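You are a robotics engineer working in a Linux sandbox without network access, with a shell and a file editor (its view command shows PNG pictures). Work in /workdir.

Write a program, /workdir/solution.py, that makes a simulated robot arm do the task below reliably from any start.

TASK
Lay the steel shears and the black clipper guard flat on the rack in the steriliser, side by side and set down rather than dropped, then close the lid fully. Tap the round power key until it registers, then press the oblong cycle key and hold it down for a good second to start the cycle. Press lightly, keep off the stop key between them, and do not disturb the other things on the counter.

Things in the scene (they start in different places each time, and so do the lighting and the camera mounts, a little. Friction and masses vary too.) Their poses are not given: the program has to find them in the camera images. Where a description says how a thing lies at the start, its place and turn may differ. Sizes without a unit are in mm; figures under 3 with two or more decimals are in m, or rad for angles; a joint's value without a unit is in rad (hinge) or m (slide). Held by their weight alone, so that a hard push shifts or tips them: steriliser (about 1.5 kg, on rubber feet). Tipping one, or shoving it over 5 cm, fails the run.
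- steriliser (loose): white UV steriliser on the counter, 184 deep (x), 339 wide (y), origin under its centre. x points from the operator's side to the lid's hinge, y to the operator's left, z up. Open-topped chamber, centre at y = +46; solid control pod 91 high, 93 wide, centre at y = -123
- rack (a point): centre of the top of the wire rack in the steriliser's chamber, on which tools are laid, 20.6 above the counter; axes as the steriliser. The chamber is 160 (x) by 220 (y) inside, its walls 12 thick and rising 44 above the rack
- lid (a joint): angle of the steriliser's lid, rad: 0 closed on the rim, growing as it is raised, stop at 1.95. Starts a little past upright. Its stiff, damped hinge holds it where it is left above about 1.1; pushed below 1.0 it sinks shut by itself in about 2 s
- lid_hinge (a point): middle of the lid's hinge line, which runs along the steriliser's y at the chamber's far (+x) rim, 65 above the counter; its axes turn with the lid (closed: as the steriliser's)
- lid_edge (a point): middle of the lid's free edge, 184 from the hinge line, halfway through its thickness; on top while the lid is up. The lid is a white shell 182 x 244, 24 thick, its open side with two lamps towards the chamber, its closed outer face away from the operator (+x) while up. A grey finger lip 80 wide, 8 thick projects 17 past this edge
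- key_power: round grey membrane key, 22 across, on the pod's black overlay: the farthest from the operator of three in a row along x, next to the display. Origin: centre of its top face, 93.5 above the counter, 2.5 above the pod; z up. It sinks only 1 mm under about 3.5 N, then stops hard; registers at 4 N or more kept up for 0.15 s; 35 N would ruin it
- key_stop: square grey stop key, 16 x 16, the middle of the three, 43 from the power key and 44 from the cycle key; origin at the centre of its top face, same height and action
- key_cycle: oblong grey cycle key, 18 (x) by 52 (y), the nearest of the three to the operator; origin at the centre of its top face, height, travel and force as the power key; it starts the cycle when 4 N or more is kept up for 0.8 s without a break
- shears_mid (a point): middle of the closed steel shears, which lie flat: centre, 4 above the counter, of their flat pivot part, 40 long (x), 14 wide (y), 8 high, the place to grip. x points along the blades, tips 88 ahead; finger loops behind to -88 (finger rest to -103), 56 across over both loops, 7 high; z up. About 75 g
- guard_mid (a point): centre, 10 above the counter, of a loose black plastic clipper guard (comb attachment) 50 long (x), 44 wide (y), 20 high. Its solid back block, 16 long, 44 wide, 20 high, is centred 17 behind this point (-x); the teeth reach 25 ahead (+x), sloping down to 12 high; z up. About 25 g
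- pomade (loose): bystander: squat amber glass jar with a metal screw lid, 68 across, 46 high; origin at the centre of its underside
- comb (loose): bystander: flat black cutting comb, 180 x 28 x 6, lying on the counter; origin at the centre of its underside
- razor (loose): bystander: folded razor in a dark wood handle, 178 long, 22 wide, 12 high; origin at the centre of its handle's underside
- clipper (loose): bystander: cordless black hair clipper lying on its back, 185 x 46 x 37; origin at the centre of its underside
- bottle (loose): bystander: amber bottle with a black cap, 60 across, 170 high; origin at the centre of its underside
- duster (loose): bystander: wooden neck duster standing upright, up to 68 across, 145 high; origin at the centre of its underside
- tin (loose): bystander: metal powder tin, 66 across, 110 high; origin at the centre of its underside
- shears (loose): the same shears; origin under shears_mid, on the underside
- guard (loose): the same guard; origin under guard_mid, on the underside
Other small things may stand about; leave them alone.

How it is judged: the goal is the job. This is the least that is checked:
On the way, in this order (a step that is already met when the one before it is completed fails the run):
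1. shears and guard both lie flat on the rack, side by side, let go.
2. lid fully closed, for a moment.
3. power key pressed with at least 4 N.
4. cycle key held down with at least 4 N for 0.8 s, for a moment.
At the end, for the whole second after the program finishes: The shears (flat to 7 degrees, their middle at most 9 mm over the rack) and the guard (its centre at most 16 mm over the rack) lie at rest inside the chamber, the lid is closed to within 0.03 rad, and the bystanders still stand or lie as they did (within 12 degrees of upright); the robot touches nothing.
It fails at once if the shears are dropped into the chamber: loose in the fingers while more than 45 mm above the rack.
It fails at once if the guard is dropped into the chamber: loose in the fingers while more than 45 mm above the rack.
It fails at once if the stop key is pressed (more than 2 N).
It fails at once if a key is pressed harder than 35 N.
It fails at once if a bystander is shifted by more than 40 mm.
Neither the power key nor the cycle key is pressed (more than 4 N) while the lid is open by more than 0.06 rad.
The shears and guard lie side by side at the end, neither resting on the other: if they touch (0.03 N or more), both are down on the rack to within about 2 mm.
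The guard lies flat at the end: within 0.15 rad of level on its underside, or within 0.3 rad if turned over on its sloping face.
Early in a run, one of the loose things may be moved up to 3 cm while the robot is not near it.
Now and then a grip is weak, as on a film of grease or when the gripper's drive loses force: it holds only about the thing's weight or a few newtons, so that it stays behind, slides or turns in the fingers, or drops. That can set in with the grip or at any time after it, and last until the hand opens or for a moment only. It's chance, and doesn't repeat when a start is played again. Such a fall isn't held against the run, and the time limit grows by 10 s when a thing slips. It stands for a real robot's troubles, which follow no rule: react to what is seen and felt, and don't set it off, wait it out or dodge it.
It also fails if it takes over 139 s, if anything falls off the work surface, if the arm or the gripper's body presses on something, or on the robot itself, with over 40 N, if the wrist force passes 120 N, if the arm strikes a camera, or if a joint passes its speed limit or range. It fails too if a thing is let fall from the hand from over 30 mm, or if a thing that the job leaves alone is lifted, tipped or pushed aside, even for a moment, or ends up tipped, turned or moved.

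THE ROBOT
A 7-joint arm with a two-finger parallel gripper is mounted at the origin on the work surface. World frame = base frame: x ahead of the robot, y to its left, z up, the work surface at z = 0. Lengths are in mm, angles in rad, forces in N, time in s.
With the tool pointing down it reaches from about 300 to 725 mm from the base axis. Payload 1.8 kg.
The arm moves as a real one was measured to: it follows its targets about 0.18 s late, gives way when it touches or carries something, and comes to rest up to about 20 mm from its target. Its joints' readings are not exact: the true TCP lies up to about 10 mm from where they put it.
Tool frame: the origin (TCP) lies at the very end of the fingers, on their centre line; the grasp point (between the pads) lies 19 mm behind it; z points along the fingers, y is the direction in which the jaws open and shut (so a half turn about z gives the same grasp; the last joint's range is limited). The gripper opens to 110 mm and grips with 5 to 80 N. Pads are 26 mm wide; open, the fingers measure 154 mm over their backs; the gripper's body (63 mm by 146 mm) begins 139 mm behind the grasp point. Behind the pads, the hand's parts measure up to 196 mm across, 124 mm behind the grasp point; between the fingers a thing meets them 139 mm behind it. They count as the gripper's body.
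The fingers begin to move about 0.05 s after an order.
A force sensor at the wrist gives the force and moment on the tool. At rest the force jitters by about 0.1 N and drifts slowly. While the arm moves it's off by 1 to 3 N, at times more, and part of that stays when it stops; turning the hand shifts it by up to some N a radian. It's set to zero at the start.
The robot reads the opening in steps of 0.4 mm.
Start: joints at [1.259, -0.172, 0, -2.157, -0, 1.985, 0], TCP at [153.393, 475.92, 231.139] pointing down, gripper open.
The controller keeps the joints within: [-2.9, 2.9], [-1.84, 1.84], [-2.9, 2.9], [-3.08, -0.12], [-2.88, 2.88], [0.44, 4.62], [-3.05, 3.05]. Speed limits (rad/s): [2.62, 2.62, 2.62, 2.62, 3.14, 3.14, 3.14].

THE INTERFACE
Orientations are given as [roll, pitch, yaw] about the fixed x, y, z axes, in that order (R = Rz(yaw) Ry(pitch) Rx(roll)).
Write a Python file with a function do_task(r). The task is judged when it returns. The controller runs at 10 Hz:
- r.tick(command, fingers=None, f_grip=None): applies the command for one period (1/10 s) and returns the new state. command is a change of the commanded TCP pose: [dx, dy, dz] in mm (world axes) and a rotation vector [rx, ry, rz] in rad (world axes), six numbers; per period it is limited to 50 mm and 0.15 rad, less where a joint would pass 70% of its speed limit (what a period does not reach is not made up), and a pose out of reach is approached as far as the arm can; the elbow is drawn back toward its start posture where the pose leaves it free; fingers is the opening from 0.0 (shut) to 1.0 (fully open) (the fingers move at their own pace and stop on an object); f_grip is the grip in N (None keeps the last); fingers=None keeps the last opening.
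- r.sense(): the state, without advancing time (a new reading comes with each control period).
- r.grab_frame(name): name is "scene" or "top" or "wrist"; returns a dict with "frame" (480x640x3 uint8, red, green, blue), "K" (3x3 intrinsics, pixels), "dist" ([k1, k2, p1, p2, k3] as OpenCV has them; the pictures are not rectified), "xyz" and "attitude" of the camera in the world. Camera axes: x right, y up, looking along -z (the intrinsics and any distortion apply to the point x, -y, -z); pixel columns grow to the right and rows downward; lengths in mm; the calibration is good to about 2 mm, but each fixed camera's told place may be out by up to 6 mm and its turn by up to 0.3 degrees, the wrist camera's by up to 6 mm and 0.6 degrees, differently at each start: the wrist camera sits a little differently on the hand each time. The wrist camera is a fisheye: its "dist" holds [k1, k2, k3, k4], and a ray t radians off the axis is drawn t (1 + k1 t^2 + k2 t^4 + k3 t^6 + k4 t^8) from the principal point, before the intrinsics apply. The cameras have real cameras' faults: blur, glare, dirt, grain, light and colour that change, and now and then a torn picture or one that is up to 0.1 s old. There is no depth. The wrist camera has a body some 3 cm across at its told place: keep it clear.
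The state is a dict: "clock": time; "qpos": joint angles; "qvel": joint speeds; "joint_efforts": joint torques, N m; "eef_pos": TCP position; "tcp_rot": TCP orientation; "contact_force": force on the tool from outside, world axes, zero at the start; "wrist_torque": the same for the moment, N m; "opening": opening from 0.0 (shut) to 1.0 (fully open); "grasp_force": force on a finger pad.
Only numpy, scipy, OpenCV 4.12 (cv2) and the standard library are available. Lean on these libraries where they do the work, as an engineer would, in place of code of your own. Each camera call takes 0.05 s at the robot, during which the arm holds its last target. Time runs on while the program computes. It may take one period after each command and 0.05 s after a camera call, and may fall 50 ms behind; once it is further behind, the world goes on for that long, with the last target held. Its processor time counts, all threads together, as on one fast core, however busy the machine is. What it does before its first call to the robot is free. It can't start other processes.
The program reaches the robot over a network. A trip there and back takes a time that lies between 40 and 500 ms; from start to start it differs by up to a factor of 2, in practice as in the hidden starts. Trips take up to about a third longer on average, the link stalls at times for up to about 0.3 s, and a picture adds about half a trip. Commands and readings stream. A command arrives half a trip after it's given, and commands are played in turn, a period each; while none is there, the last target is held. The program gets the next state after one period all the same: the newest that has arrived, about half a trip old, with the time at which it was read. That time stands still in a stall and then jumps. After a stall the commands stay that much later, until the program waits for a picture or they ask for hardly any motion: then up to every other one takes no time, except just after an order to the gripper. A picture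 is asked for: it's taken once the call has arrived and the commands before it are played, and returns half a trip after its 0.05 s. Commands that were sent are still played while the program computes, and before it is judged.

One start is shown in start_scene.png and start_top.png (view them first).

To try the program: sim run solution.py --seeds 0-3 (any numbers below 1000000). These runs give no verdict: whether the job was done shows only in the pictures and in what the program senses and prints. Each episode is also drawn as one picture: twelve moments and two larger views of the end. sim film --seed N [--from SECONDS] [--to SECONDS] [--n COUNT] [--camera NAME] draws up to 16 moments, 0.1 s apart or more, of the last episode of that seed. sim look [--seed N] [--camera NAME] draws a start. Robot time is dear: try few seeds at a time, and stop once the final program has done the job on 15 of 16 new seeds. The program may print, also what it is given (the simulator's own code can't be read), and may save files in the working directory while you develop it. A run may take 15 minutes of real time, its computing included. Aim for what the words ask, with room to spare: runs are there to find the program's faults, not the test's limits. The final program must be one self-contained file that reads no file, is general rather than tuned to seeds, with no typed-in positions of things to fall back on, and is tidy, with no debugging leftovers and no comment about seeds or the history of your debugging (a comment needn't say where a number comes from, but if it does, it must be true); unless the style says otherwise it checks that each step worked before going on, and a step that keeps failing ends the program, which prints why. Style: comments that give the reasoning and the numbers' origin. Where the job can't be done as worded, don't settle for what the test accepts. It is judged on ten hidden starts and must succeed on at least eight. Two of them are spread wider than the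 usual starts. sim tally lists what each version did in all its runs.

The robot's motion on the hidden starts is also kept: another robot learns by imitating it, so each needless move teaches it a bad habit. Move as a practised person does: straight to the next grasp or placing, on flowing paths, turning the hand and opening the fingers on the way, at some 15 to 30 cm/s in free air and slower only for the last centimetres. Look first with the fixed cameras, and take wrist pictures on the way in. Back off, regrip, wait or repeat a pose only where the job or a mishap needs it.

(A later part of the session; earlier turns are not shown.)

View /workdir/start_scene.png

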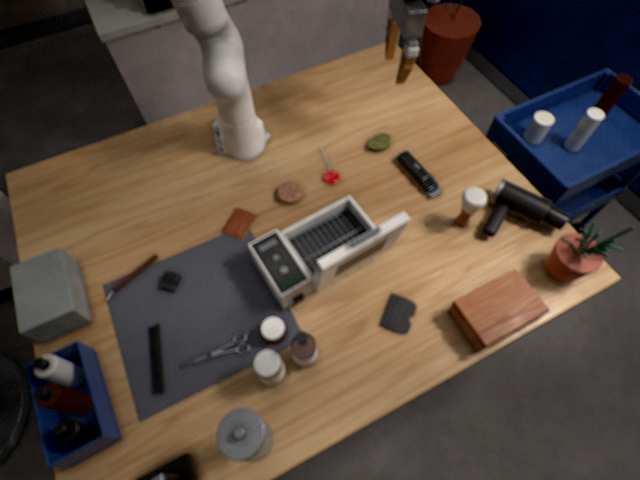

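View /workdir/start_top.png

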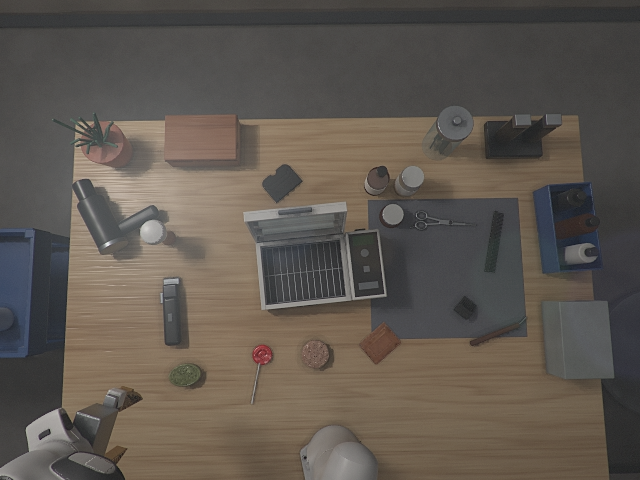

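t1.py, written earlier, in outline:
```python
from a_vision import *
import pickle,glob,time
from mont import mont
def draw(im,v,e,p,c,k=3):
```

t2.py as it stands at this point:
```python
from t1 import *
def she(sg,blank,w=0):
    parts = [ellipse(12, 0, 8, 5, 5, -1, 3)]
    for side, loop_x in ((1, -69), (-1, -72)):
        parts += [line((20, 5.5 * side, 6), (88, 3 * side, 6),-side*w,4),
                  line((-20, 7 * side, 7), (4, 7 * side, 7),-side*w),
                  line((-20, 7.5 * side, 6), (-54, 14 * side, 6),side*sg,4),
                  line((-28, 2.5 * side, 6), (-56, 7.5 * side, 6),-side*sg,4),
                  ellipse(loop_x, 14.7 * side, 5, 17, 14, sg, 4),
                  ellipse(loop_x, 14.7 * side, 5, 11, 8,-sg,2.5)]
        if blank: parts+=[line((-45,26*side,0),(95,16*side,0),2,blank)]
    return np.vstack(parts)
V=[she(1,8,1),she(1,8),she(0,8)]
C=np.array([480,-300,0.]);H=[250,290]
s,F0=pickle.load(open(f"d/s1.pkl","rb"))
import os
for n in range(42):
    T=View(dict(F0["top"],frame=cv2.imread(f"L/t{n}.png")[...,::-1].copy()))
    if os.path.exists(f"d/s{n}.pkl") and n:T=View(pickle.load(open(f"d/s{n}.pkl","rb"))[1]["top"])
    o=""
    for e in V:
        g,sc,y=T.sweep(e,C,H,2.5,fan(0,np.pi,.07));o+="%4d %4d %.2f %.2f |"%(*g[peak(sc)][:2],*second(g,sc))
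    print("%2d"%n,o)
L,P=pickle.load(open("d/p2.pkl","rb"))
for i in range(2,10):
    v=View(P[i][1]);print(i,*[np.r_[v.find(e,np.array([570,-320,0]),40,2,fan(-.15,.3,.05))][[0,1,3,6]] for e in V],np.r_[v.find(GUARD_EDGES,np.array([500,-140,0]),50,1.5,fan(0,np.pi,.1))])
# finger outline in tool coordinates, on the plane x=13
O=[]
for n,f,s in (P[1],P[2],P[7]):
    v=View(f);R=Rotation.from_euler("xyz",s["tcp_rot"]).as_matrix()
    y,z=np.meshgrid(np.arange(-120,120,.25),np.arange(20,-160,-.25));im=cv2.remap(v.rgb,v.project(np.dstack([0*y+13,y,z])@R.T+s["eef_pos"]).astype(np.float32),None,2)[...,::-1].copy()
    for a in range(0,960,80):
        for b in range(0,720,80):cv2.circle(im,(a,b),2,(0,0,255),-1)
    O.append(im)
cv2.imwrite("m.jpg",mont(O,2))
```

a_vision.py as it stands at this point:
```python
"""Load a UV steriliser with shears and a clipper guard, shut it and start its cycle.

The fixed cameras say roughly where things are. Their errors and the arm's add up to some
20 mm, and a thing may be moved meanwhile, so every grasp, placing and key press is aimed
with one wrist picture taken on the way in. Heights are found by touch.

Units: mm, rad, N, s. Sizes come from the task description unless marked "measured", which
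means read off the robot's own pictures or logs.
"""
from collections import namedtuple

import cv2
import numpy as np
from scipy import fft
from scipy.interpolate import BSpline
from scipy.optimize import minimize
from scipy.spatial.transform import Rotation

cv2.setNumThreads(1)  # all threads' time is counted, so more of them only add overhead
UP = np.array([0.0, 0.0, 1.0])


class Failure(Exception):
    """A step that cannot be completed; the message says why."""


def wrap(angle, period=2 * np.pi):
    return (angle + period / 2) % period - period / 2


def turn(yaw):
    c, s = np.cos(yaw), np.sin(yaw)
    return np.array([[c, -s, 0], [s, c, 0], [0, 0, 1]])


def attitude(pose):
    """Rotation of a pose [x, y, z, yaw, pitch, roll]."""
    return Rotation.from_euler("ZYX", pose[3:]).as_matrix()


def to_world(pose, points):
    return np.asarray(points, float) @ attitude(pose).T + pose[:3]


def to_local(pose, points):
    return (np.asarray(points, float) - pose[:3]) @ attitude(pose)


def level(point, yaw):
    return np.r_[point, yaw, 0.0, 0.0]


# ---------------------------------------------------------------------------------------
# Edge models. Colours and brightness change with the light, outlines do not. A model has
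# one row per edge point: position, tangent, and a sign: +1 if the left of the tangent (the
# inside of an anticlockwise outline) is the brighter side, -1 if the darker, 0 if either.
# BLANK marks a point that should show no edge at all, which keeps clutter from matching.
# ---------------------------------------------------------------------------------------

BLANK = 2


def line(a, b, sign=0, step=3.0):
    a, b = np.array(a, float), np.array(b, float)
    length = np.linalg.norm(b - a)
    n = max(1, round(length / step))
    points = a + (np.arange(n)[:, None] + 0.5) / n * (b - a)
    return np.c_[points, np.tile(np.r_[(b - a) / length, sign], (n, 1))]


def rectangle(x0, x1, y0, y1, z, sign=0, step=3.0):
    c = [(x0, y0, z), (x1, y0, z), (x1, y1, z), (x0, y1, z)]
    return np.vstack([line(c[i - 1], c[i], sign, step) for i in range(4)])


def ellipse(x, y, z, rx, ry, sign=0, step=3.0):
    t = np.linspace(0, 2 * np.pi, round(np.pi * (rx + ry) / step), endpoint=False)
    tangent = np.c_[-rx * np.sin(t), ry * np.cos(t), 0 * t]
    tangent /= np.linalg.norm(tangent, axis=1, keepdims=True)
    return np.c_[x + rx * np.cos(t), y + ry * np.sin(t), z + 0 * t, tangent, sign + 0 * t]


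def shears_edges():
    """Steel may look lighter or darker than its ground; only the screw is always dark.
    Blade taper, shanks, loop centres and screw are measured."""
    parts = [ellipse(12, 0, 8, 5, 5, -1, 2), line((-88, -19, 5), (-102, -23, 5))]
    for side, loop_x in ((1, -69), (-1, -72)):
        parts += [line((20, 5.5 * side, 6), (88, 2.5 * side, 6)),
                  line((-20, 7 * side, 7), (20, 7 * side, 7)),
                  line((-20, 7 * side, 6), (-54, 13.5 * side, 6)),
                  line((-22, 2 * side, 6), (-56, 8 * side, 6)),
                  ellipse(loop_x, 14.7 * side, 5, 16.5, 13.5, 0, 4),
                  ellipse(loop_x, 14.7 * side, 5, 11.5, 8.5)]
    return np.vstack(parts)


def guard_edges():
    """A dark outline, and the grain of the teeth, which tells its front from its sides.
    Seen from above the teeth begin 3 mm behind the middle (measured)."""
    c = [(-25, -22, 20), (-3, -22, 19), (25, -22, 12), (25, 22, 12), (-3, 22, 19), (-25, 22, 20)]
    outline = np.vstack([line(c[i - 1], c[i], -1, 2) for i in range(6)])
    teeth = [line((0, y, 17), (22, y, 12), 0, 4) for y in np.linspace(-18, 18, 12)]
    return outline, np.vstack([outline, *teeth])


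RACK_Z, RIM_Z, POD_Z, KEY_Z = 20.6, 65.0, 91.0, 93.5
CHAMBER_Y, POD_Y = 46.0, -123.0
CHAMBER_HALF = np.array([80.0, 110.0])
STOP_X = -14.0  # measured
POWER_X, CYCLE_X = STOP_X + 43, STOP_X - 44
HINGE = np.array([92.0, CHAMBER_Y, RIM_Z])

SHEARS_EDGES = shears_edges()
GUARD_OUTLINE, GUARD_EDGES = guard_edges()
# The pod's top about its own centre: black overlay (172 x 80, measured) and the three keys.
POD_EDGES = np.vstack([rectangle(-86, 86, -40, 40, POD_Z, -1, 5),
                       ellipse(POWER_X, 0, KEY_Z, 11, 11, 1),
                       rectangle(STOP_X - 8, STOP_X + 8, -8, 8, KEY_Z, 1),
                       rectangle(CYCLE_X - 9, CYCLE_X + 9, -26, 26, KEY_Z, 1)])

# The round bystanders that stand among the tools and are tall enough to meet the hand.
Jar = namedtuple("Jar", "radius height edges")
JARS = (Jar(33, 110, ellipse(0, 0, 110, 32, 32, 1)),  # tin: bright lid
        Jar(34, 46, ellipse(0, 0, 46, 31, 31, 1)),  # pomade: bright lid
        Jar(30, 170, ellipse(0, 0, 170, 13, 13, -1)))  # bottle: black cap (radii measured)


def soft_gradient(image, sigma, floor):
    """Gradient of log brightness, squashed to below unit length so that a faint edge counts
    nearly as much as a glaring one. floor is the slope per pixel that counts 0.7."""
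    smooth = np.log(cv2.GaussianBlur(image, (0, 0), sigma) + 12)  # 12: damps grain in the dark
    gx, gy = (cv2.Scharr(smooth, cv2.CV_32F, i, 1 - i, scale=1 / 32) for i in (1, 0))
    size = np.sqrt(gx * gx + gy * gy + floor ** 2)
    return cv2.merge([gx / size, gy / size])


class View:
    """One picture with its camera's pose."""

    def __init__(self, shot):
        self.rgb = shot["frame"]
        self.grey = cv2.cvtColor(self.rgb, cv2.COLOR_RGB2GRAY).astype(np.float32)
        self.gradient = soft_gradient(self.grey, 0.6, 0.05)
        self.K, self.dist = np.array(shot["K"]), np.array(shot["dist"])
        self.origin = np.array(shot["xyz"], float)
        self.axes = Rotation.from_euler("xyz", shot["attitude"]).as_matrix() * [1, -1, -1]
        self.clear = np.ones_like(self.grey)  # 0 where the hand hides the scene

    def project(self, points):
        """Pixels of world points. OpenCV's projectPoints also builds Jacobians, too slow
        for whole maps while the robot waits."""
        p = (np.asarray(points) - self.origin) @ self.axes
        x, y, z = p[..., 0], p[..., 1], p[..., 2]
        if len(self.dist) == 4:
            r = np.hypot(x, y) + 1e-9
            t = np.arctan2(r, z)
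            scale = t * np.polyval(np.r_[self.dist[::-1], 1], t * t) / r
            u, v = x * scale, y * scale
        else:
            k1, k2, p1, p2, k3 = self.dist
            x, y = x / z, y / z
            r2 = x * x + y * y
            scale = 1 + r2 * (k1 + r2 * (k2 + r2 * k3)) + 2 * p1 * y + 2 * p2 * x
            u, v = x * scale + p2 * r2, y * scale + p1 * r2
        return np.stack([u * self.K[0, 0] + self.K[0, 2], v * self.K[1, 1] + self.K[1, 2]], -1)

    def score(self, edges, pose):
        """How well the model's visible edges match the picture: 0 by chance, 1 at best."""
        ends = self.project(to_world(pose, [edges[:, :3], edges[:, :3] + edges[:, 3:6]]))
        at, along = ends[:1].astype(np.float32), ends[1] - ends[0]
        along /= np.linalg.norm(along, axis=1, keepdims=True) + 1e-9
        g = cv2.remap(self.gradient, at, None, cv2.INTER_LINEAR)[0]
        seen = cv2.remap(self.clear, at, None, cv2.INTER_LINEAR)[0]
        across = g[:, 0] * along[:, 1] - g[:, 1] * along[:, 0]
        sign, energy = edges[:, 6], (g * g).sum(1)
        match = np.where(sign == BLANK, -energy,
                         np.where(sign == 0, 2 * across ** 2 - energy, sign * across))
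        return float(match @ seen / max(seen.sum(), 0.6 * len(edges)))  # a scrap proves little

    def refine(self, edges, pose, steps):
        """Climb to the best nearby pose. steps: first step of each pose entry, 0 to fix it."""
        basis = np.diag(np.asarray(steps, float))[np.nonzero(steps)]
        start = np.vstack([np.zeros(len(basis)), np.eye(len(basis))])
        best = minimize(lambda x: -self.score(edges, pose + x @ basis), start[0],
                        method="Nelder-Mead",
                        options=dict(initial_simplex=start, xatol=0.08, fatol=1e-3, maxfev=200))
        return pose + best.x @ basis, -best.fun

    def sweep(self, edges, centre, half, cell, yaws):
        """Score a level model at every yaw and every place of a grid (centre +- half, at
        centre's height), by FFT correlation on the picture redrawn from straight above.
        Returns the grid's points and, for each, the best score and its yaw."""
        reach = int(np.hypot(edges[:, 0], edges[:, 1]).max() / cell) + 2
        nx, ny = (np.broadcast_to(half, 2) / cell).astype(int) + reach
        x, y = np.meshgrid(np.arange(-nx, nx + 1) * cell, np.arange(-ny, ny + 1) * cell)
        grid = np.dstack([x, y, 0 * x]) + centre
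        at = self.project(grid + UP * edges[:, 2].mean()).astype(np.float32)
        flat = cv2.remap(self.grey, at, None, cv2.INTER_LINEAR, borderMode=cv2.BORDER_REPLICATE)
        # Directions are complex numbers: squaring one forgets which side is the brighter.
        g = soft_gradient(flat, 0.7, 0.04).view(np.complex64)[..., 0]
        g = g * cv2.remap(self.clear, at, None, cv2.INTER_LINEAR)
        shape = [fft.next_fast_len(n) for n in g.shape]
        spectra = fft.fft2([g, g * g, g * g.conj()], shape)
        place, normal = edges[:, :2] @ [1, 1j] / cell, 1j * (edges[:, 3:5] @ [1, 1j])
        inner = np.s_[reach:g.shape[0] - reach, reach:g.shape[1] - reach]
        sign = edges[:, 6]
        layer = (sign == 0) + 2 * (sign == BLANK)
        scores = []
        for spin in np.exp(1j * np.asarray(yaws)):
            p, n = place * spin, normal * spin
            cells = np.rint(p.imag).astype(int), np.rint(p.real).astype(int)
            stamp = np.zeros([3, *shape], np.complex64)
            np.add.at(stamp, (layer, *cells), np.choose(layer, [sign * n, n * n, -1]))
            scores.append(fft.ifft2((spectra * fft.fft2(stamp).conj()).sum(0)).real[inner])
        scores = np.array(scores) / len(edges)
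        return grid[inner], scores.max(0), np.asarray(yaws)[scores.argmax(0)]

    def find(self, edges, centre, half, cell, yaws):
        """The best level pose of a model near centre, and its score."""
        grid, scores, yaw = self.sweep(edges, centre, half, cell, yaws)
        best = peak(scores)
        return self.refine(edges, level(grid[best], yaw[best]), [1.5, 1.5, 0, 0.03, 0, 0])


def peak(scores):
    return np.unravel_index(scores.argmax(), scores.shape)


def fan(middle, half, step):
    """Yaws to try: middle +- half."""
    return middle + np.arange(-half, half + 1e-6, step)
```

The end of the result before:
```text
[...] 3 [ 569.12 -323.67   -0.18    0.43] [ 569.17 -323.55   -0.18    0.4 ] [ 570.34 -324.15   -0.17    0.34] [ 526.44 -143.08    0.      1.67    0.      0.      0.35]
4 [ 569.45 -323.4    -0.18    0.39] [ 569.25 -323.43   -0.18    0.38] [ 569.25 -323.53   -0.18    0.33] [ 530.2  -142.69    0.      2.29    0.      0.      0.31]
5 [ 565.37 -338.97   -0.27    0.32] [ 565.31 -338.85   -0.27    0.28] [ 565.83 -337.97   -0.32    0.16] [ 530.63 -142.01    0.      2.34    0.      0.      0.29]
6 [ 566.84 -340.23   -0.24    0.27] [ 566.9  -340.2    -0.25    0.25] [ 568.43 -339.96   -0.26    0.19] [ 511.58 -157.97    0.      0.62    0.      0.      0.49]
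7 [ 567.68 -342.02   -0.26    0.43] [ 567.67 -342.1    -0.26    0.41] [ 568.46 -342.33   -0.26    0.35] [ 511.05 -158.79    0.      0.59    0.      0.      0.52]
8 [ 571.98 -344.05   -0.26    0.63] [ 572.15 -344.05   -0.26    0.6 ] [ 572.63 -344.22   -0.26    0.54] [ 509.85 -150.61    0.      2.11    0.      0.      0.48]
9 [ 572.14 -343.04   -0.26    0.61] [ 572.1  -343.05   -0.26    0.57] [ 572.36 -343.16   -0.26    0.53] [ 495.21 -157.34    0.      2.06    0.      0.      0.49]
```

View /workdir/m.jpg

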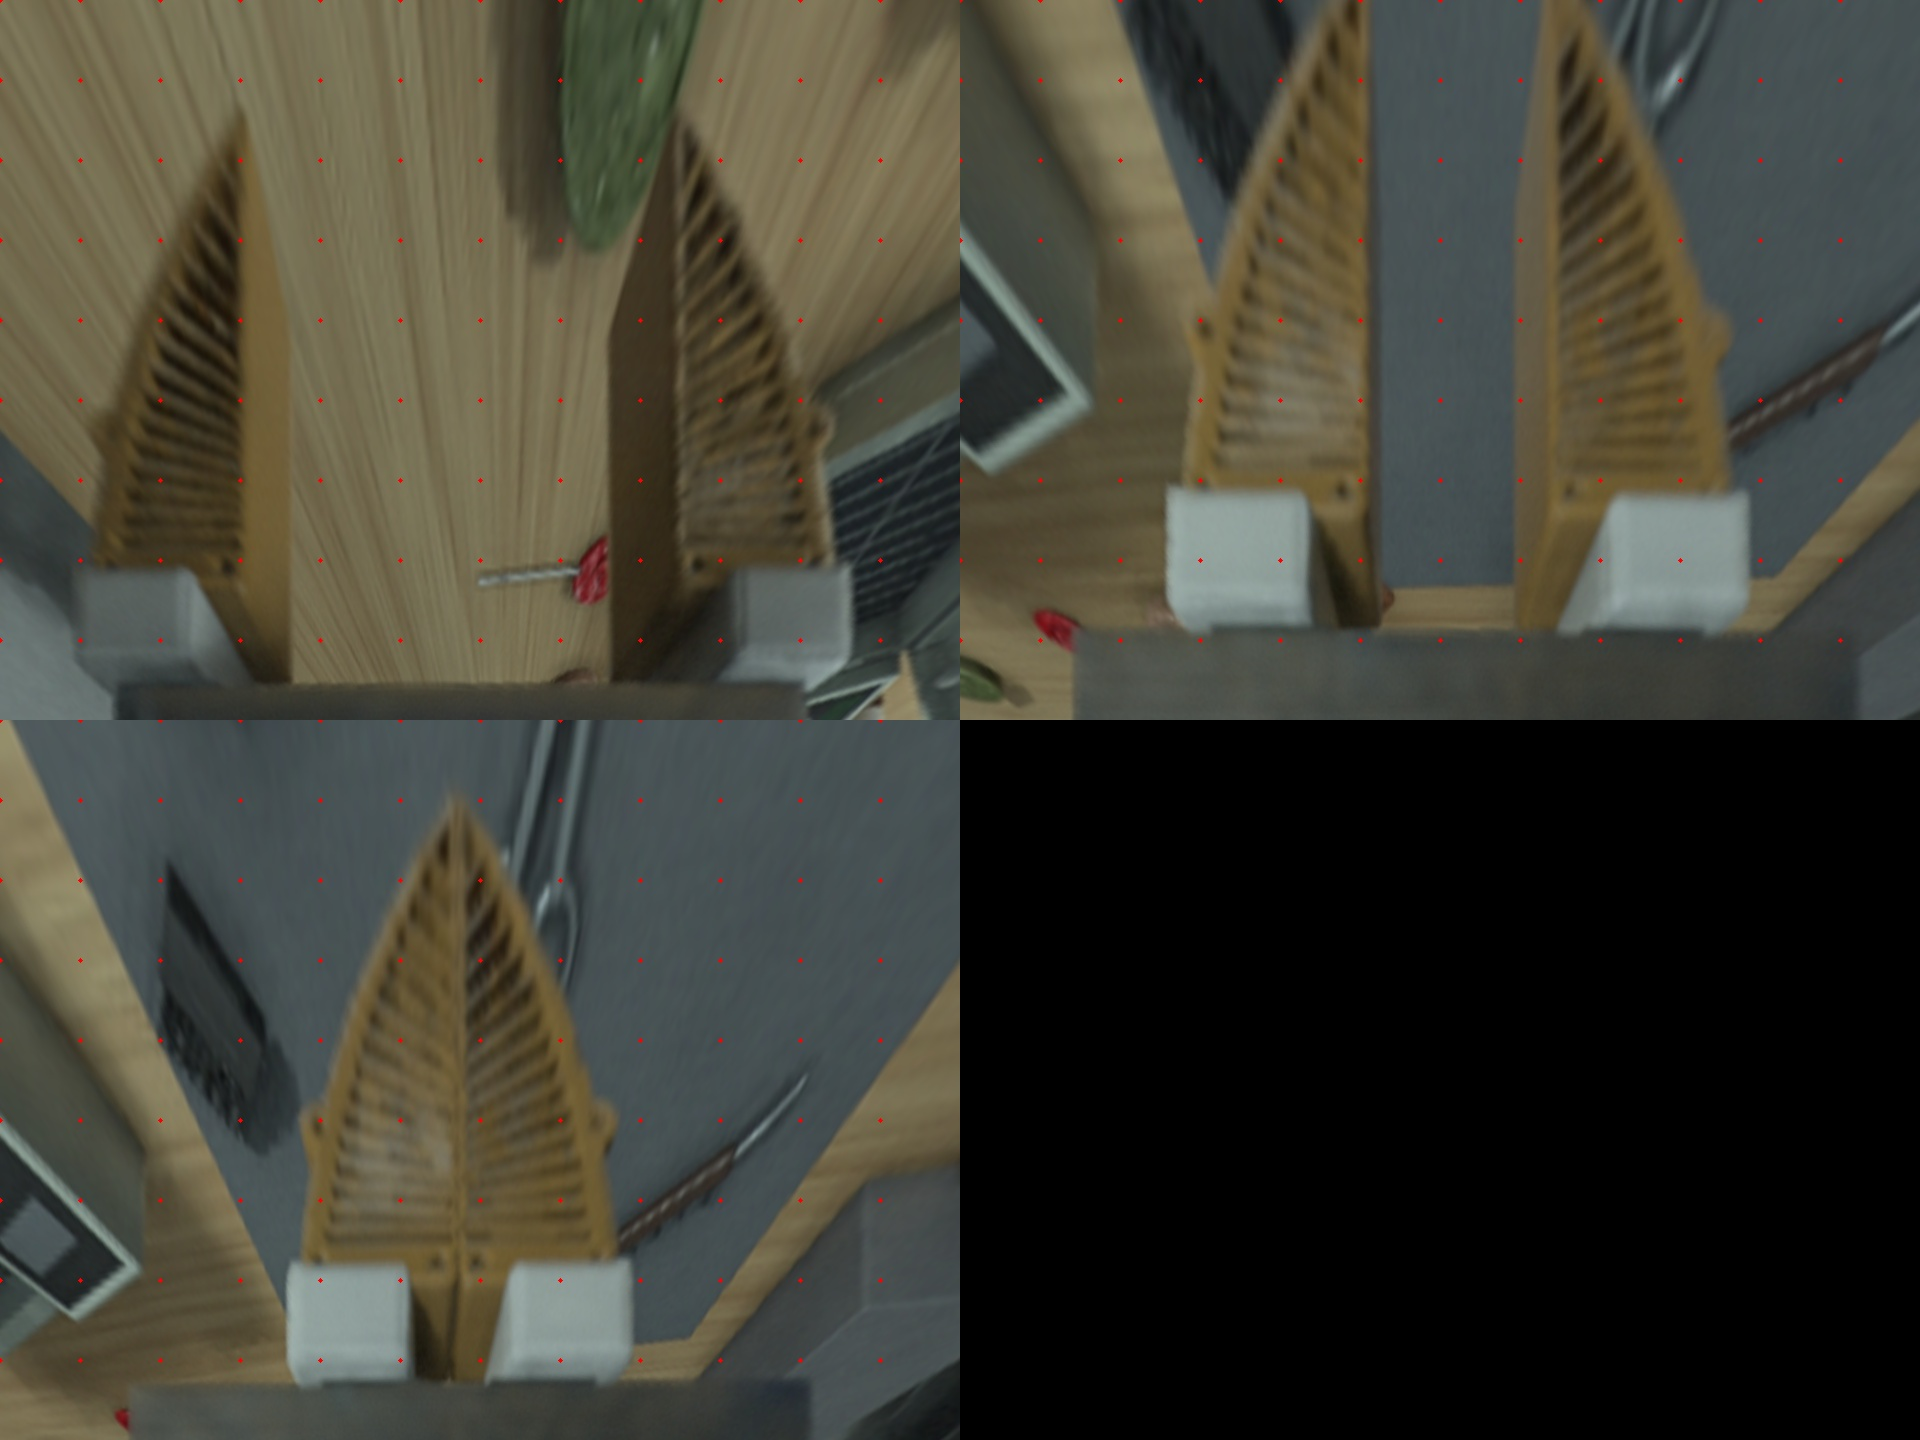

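```bash
cd /workdir; cat > t3.py <<'E'
exec(open("t2.py").read().split("s,F0=")[0])
import os
s,F0=pickle.load(open(f"d/s1.pkl","rb"));O=[]
for n,x,y in [(7,515,-285),(17,482,-382),(36,510,-352),(19,540,-347),(23,540,-417),(4,485,-352),(32,572,-217),(27,470,-487)]:
    T=View(dict(F0["top"],frame=cv2.imread(f"L/t{n}.png")[...,::-1].copy()))
    if os.path.exists(f"d/s{n}.pkl") and n:T=View(pickle.load(open(f"d/s{n}.pkl","rb"))[1]["top"])
    R=[T.find(e,np.array([x,y,0]),40,2,fan(0,np.pi,.05)) for e in V];print(n,*[np.r_[r][[0,1,3,6]] for r in R]);p=R[1][0]
    a,b=np.meshgrid(np.arange(-120,120,.3),np.arange(45,-45,-.3));O.append(cv2.remap(T.rgb,T.project(to_world(p,np.dstack([a,b,0*a+6]))).astype(np.float32),None,2)[...,::-1].copy())
    for e in V[1][::2]:cv2.circle(O[-1],(int((e[0]+120)/.3),int((45-e[1])/.3)),1,(0,0,255),-1)
cv2.imwrite("m.jpg",mont(O,2))
E
python3 t3.py
```

View /workdir/m.jpg

```text
7 [ 515.93 -319.24    0.21    0.13] [ 515.78 -319.16    0.21    0.12] [ 511.99 -309.15    0.46    0.06]
17 [ 482.65 -382.48    1.89    0.28] [ 482.03 -382.84    1.9     0.25] [ 481.98 -383.13    1.92    0.24]
36 [ 514.65 -347.43    1.37    0.2 ] [ 512.52 -347.14    1.41    0.2 ] [ 513.03 -347.65    1.42    0.22]
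19 [ 541.38 -347.39    1.39    0.36] [ 540.21 -347.33    1.42    0.33] [ 540.45 -346.98    1.44    0.27]
23 [ 540.93 -417.03    1.11    0.34] [ 539.73 -416.16    1.14    0.33] [ 538.25 -420.51    1.17    0.29]
4 [ 483.14 -352.51   -1.75    0.35] [ 484.62 -352.94   -1.73    0.38] [ 484.59 -352.78   -1.73    0.28]
32 [ 573.32 -216.64    1.34    0.32] [ 571.38 -216.49    1.37    0.28] [ 572.3  -215.45    1.39    0.25]
27 [ 471.15 -487.23   -1.65    0.32] [ 471.35 -487.21   -1.64    0.39] [ 471.27 -488.8    -1.64    0.29]
```

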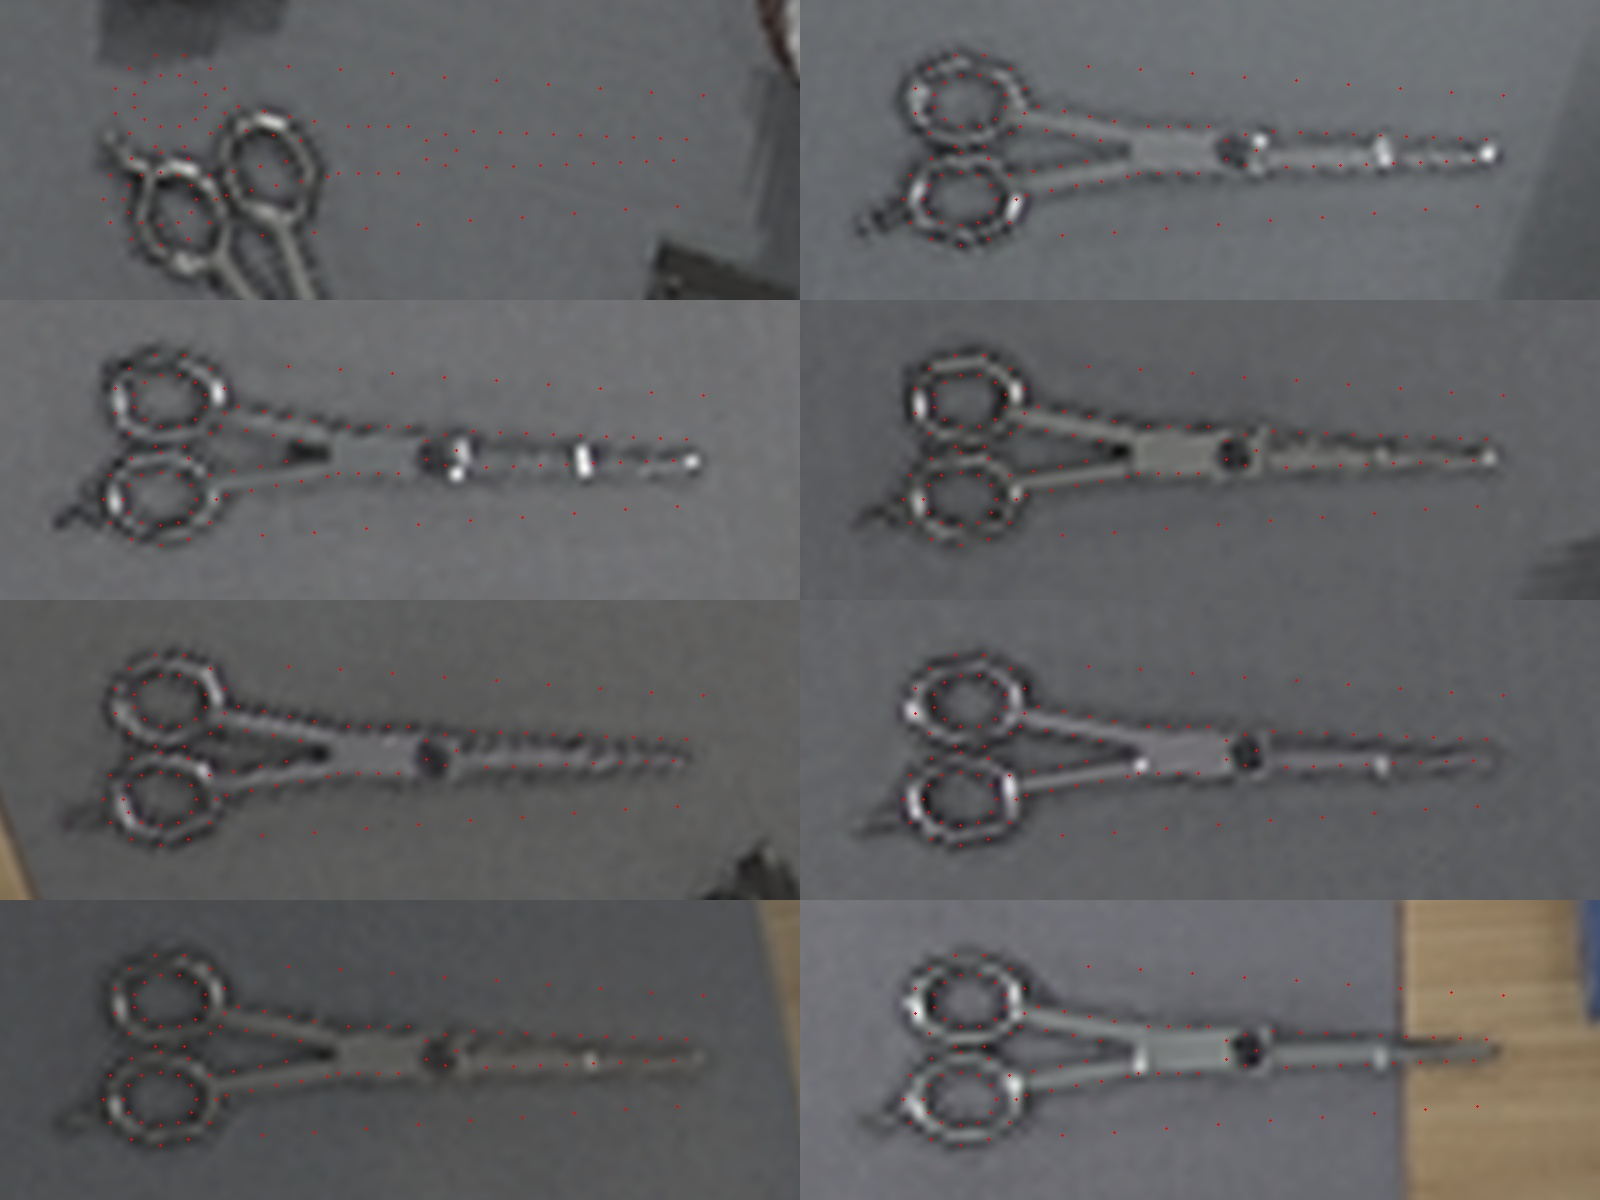

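```bash
cd /workdir; python3 - <<'E'
s=open("a_vision.py").read()
i=s.index("def shears_edges");j=s.index("def guard_edges")
s=s[:i]+'''def shears_edges():
    """The loops and shanks show as light ridges and the screw as a dark spot; the flat blades
    may be lighter or darker than their ground. Taper, shanks, loops and screw are measured."""
    parts = [ellipse(12, 0, 8, 5, 5, -1)]
    for side, loop_x in ((1, -69), (-1, -72)):
        parts += [line((20, 5.5 * side, 6), (88, 3 * side, 6), 0, 4),
                  line((-20, 7 * side, 7), (4, 7 * side, 7)),
                  line((-20, 7.5 * side, 6), (-54, 14 * side, 6), side, 4),
                  line((-28, 2.5 * side, 6), (-56, 7.5 * side, 6), -side, 4),
                  ellipse(loop_x, 14.7 * side, 5, 17, 14, 1, 4),
                  ellipse(loop_x, 14.7 * side, 5, 11.5, 8.5, -1, 2.5)]
    return np.vstack(parts)


'''+s[j:]
s=s.replace("# BLANK marks a point that should show no edge at all, which keeps clutter from matching.\n","").replace("BLANK = 2\n\n\n","")
s=s.replace("""        sign, energy = edges[:, 6], (g * g).sum(1)
        match = np.where(sign == BLANK, -energy,
                         np.where(sign == 0, 2 * across ** 2 - energy, sign * across))
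""","""        match = np.where(edges[:, 6], edges[:, 6] * across, 2 * across ** 2 - (g * g).sum(1))
""")
s=s.replace("[g, g * g, g * g.conj()]","[g, g * g]").replace("[3, *shape]","[2, *shape]")
s=s.replace("np.choose(layer, [sign * n, n * n, -1])","np.where(sign, sign * n, n * n)").replace("(sign == 0) + 2 * (sign == BLANK)","(sign == 0).astype(int)")
s=s.replace("flat = cv2.remap(self.grey, at, None, cv2.INTER_LINEAR, borderMode=cv2.BORDER_REPLICATE)","flat = cv2.remap(self.grey, at, None, cv2.INTER_CUBIC, borderMode=cv2.BORDER_REPLICATE)").replace("soft_gradient(flat, 0.7, 0.04)","soft_gradient(flat.clip(0), 0.6, 0.04)")
s=s.replace('''    def score(self''','''    def sample(self, image, points):
        """Values of an image of this view's size at world points."""
        at = self.project(points).astype(np.float32)
        values = cv2.remap(image, at.reshape(-1, at.shape[-2], 2), None, cv2.INTER_LINEAR,
                           borderMode=cv2.BORDER_REPLICATE)
        return values.reshape(at.shape[:-1])

    def score(self''')
s=s.replace('''def fan(''','''def peaks(scores, count):
    """Indices of the highest local maxima, at least 8 cells apart."""
    tops = np.argwhere(scores == cv2.dilate(scores, np.ones((17, 17))))
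    return [tuple(i) for i in tops[np.argsort(-scores[tuple(tops.T)])[:count]]]


def fan(''')
s+='''

def texture_map(view):
    """0 on plain ground to 1 where there is fine detail well above the picture's grain."""
    log = np.log(view.grey + 12)
    detail = cv2.GaussianBlur(np.abs(log - cv2.GaussianBlur(log, (0, 0), 1.2)), (0, 0), 1.0)
    return detail ** 2 / (detail ** 2 + (2 * np.median(detail[::4, ::4]) + 0.01) ** 2)


def spot_shears(view, centre, half, allowed):
    """Candidates (score, pose) for the shears in a fixed camera's picture. Some lights make
    the steel as grey as the mat, and clutter then matches the edges as well as it does, so a
    candidate also has to be rich in detail and have plain ground all round."""
    grid, scores, yaw = view.sweep(SHEARS_EDGES, centre, half, 2.5, fan(0, np.pi, 0.07))
    texture, found = texture_map(view), []
    for i in peaks(scores * allowed(grid), 8):
        pose = level(grid[i], yaw[i])
        on, around = (view.sample(texture, to_world(pose, part[:, :3])).mean()
                      for part in (SHEARS_EDGES, SHEARS_SURROUND))
        found.append((scores[i] + 0.5 * (on - around), pose))
    return found
'''
s=s.replace("GUARD_OUTLINE, GUARD_EDGES =","""SHEARS_SURROUND = np.vstack([line((x0, y0 * side, 0), (x1, y1 * side, 0), 0, 6) for side in (1, -1)
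                             for x0, y0, x1, y1 in ((100, 0, 95, 17), (95, 17, -30, 24),
                                                    (-30, 24, -70, 45), (-70, 45, -118, 25))])
GUARD_OUTLINE, GUARD_EDGES =""")
open("a_vision.py","w").write(s)
E
cat > t3.py <<'E'
from t1 import *
import os
s,F0=pickle.load(open(f"d/s1.pkl","rb"));O=[]
for n in range(42):
    T=View(dict(F0["top"],frame=cv2.imread(f"L/t{n}.png")[...,::-1].copy()))
    if os.path.exists(f"d/s{n}.pkl") and n:T=View(pickle.load(open(f"d/s{n}.pkl","rb"))[1]["top"])
    c=sorted(spot_shears(T,np.array([480,-100,0.]),[280,500],lambda g:1),key=lambda c:-c[0])
    print(n,c[0][1][:2],"%.2f %.2f"%(c[0][0],max(a for a,p in c if np.linalg.norm((p-c[0][1])[:2])>100)),end=" | ")
    if os.path.exists(f"d/s{n}.pkl"):O.append(cv2.resize(pickle.load(open(f"d/s{n}.pkl","rb"))[1]["wrist"]["frame"][220:380,160:540,::-1],None,fx=1.6,fy=1.6))
cv2.imwrite("m.jpg",mont(O,3))
E
python3 t3.py
```

View /workdir/m.jpg

```text
0 [ 620. -335.] 1.01 0.62 | 1 [ 572.5 -292.5] 1.03 0.59 | 2 [ 592.5 -397.5] 0.99 0.59 | 3 [ 417.5 -357.5] 0.96 0.56 | 4 [ 485.  -352.5] 0.92 0.57 | 5 [ 507.5 -275. ] 0.88 0.56 | 6 [ 422.5 -380. ] 1.04 0.58 | 7 [567.5  -2.5] 0.55 0.50 | 8 [ 390.  -217.5] 1.07 0.52 | 9 [ 465.  -317.5] 0.85 0.50 | 10 [ 305. -300.] 1.03 0.64 | 11 [ 552.5 -302.5] 1.14 0.60 | 12 [ 645. -305.] 1.07 0.62 | 13 [ 560. -145.] 0.87 0.52 | 14 [ 447.5 -422.5] 0.90 0.52 | 15 [ 415. -280.] 1.23 0.61 | 16 [ 547.5 -385. ] 0.87 0.49 | 17 [ 482.5 -382.5] 0.85 0.57 | 18 [ 450.  -342.5] 1.09 0.47 | 19 [ 540.  -347.5] 0.94 0.62 | 20 [ 520.  -452.5] 1.05 0.56 | 21 [ 582.5 -200. ] 0.83 0.55 | 22 [ 577.5 -285. ] 1.15 0.56 | 23 [ 540. -415.] 0.90 0.59 | 24 [ 462.5 -312.5] 1.03 0.57 | 25 [ 522.5 -237.5] 0.97 0.52 | 26 [ 562.5 -377.5] 1.06 0.59 | 27 [ 475.  -487.5] 0.89 0.54 | 28 [ 455. -120.] 1.01 0.55 | 29 [ 512.5 -187.5] 1.08 0.56 | 30 [ 530.  -287.5] 1.04 0.57 | 31 [ 400. -385.] 1.02 0.55 | 32 [ 572.5 -217.5] 0.83 0.53 | 33 [ 465. -265.] 1.01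 0.55 | 34 [ 482.5 -340. ] 0.93 0.57 | 35 [ 517.5 -410. ] 0.98 0.59 | 36 [450. 260.] 0.53 0.52 | 37 [ 350.  -312.5] 1.06 0.56 | 38 [ 480. -495.] 1.08 0.61 | 39 [ 495.  -322.5] 1.07 0.60 | 40 [ 557.5 -442.5] 1.09 0.61 | 41 [ 495.  -392.5] 1.11 0.53 |
```

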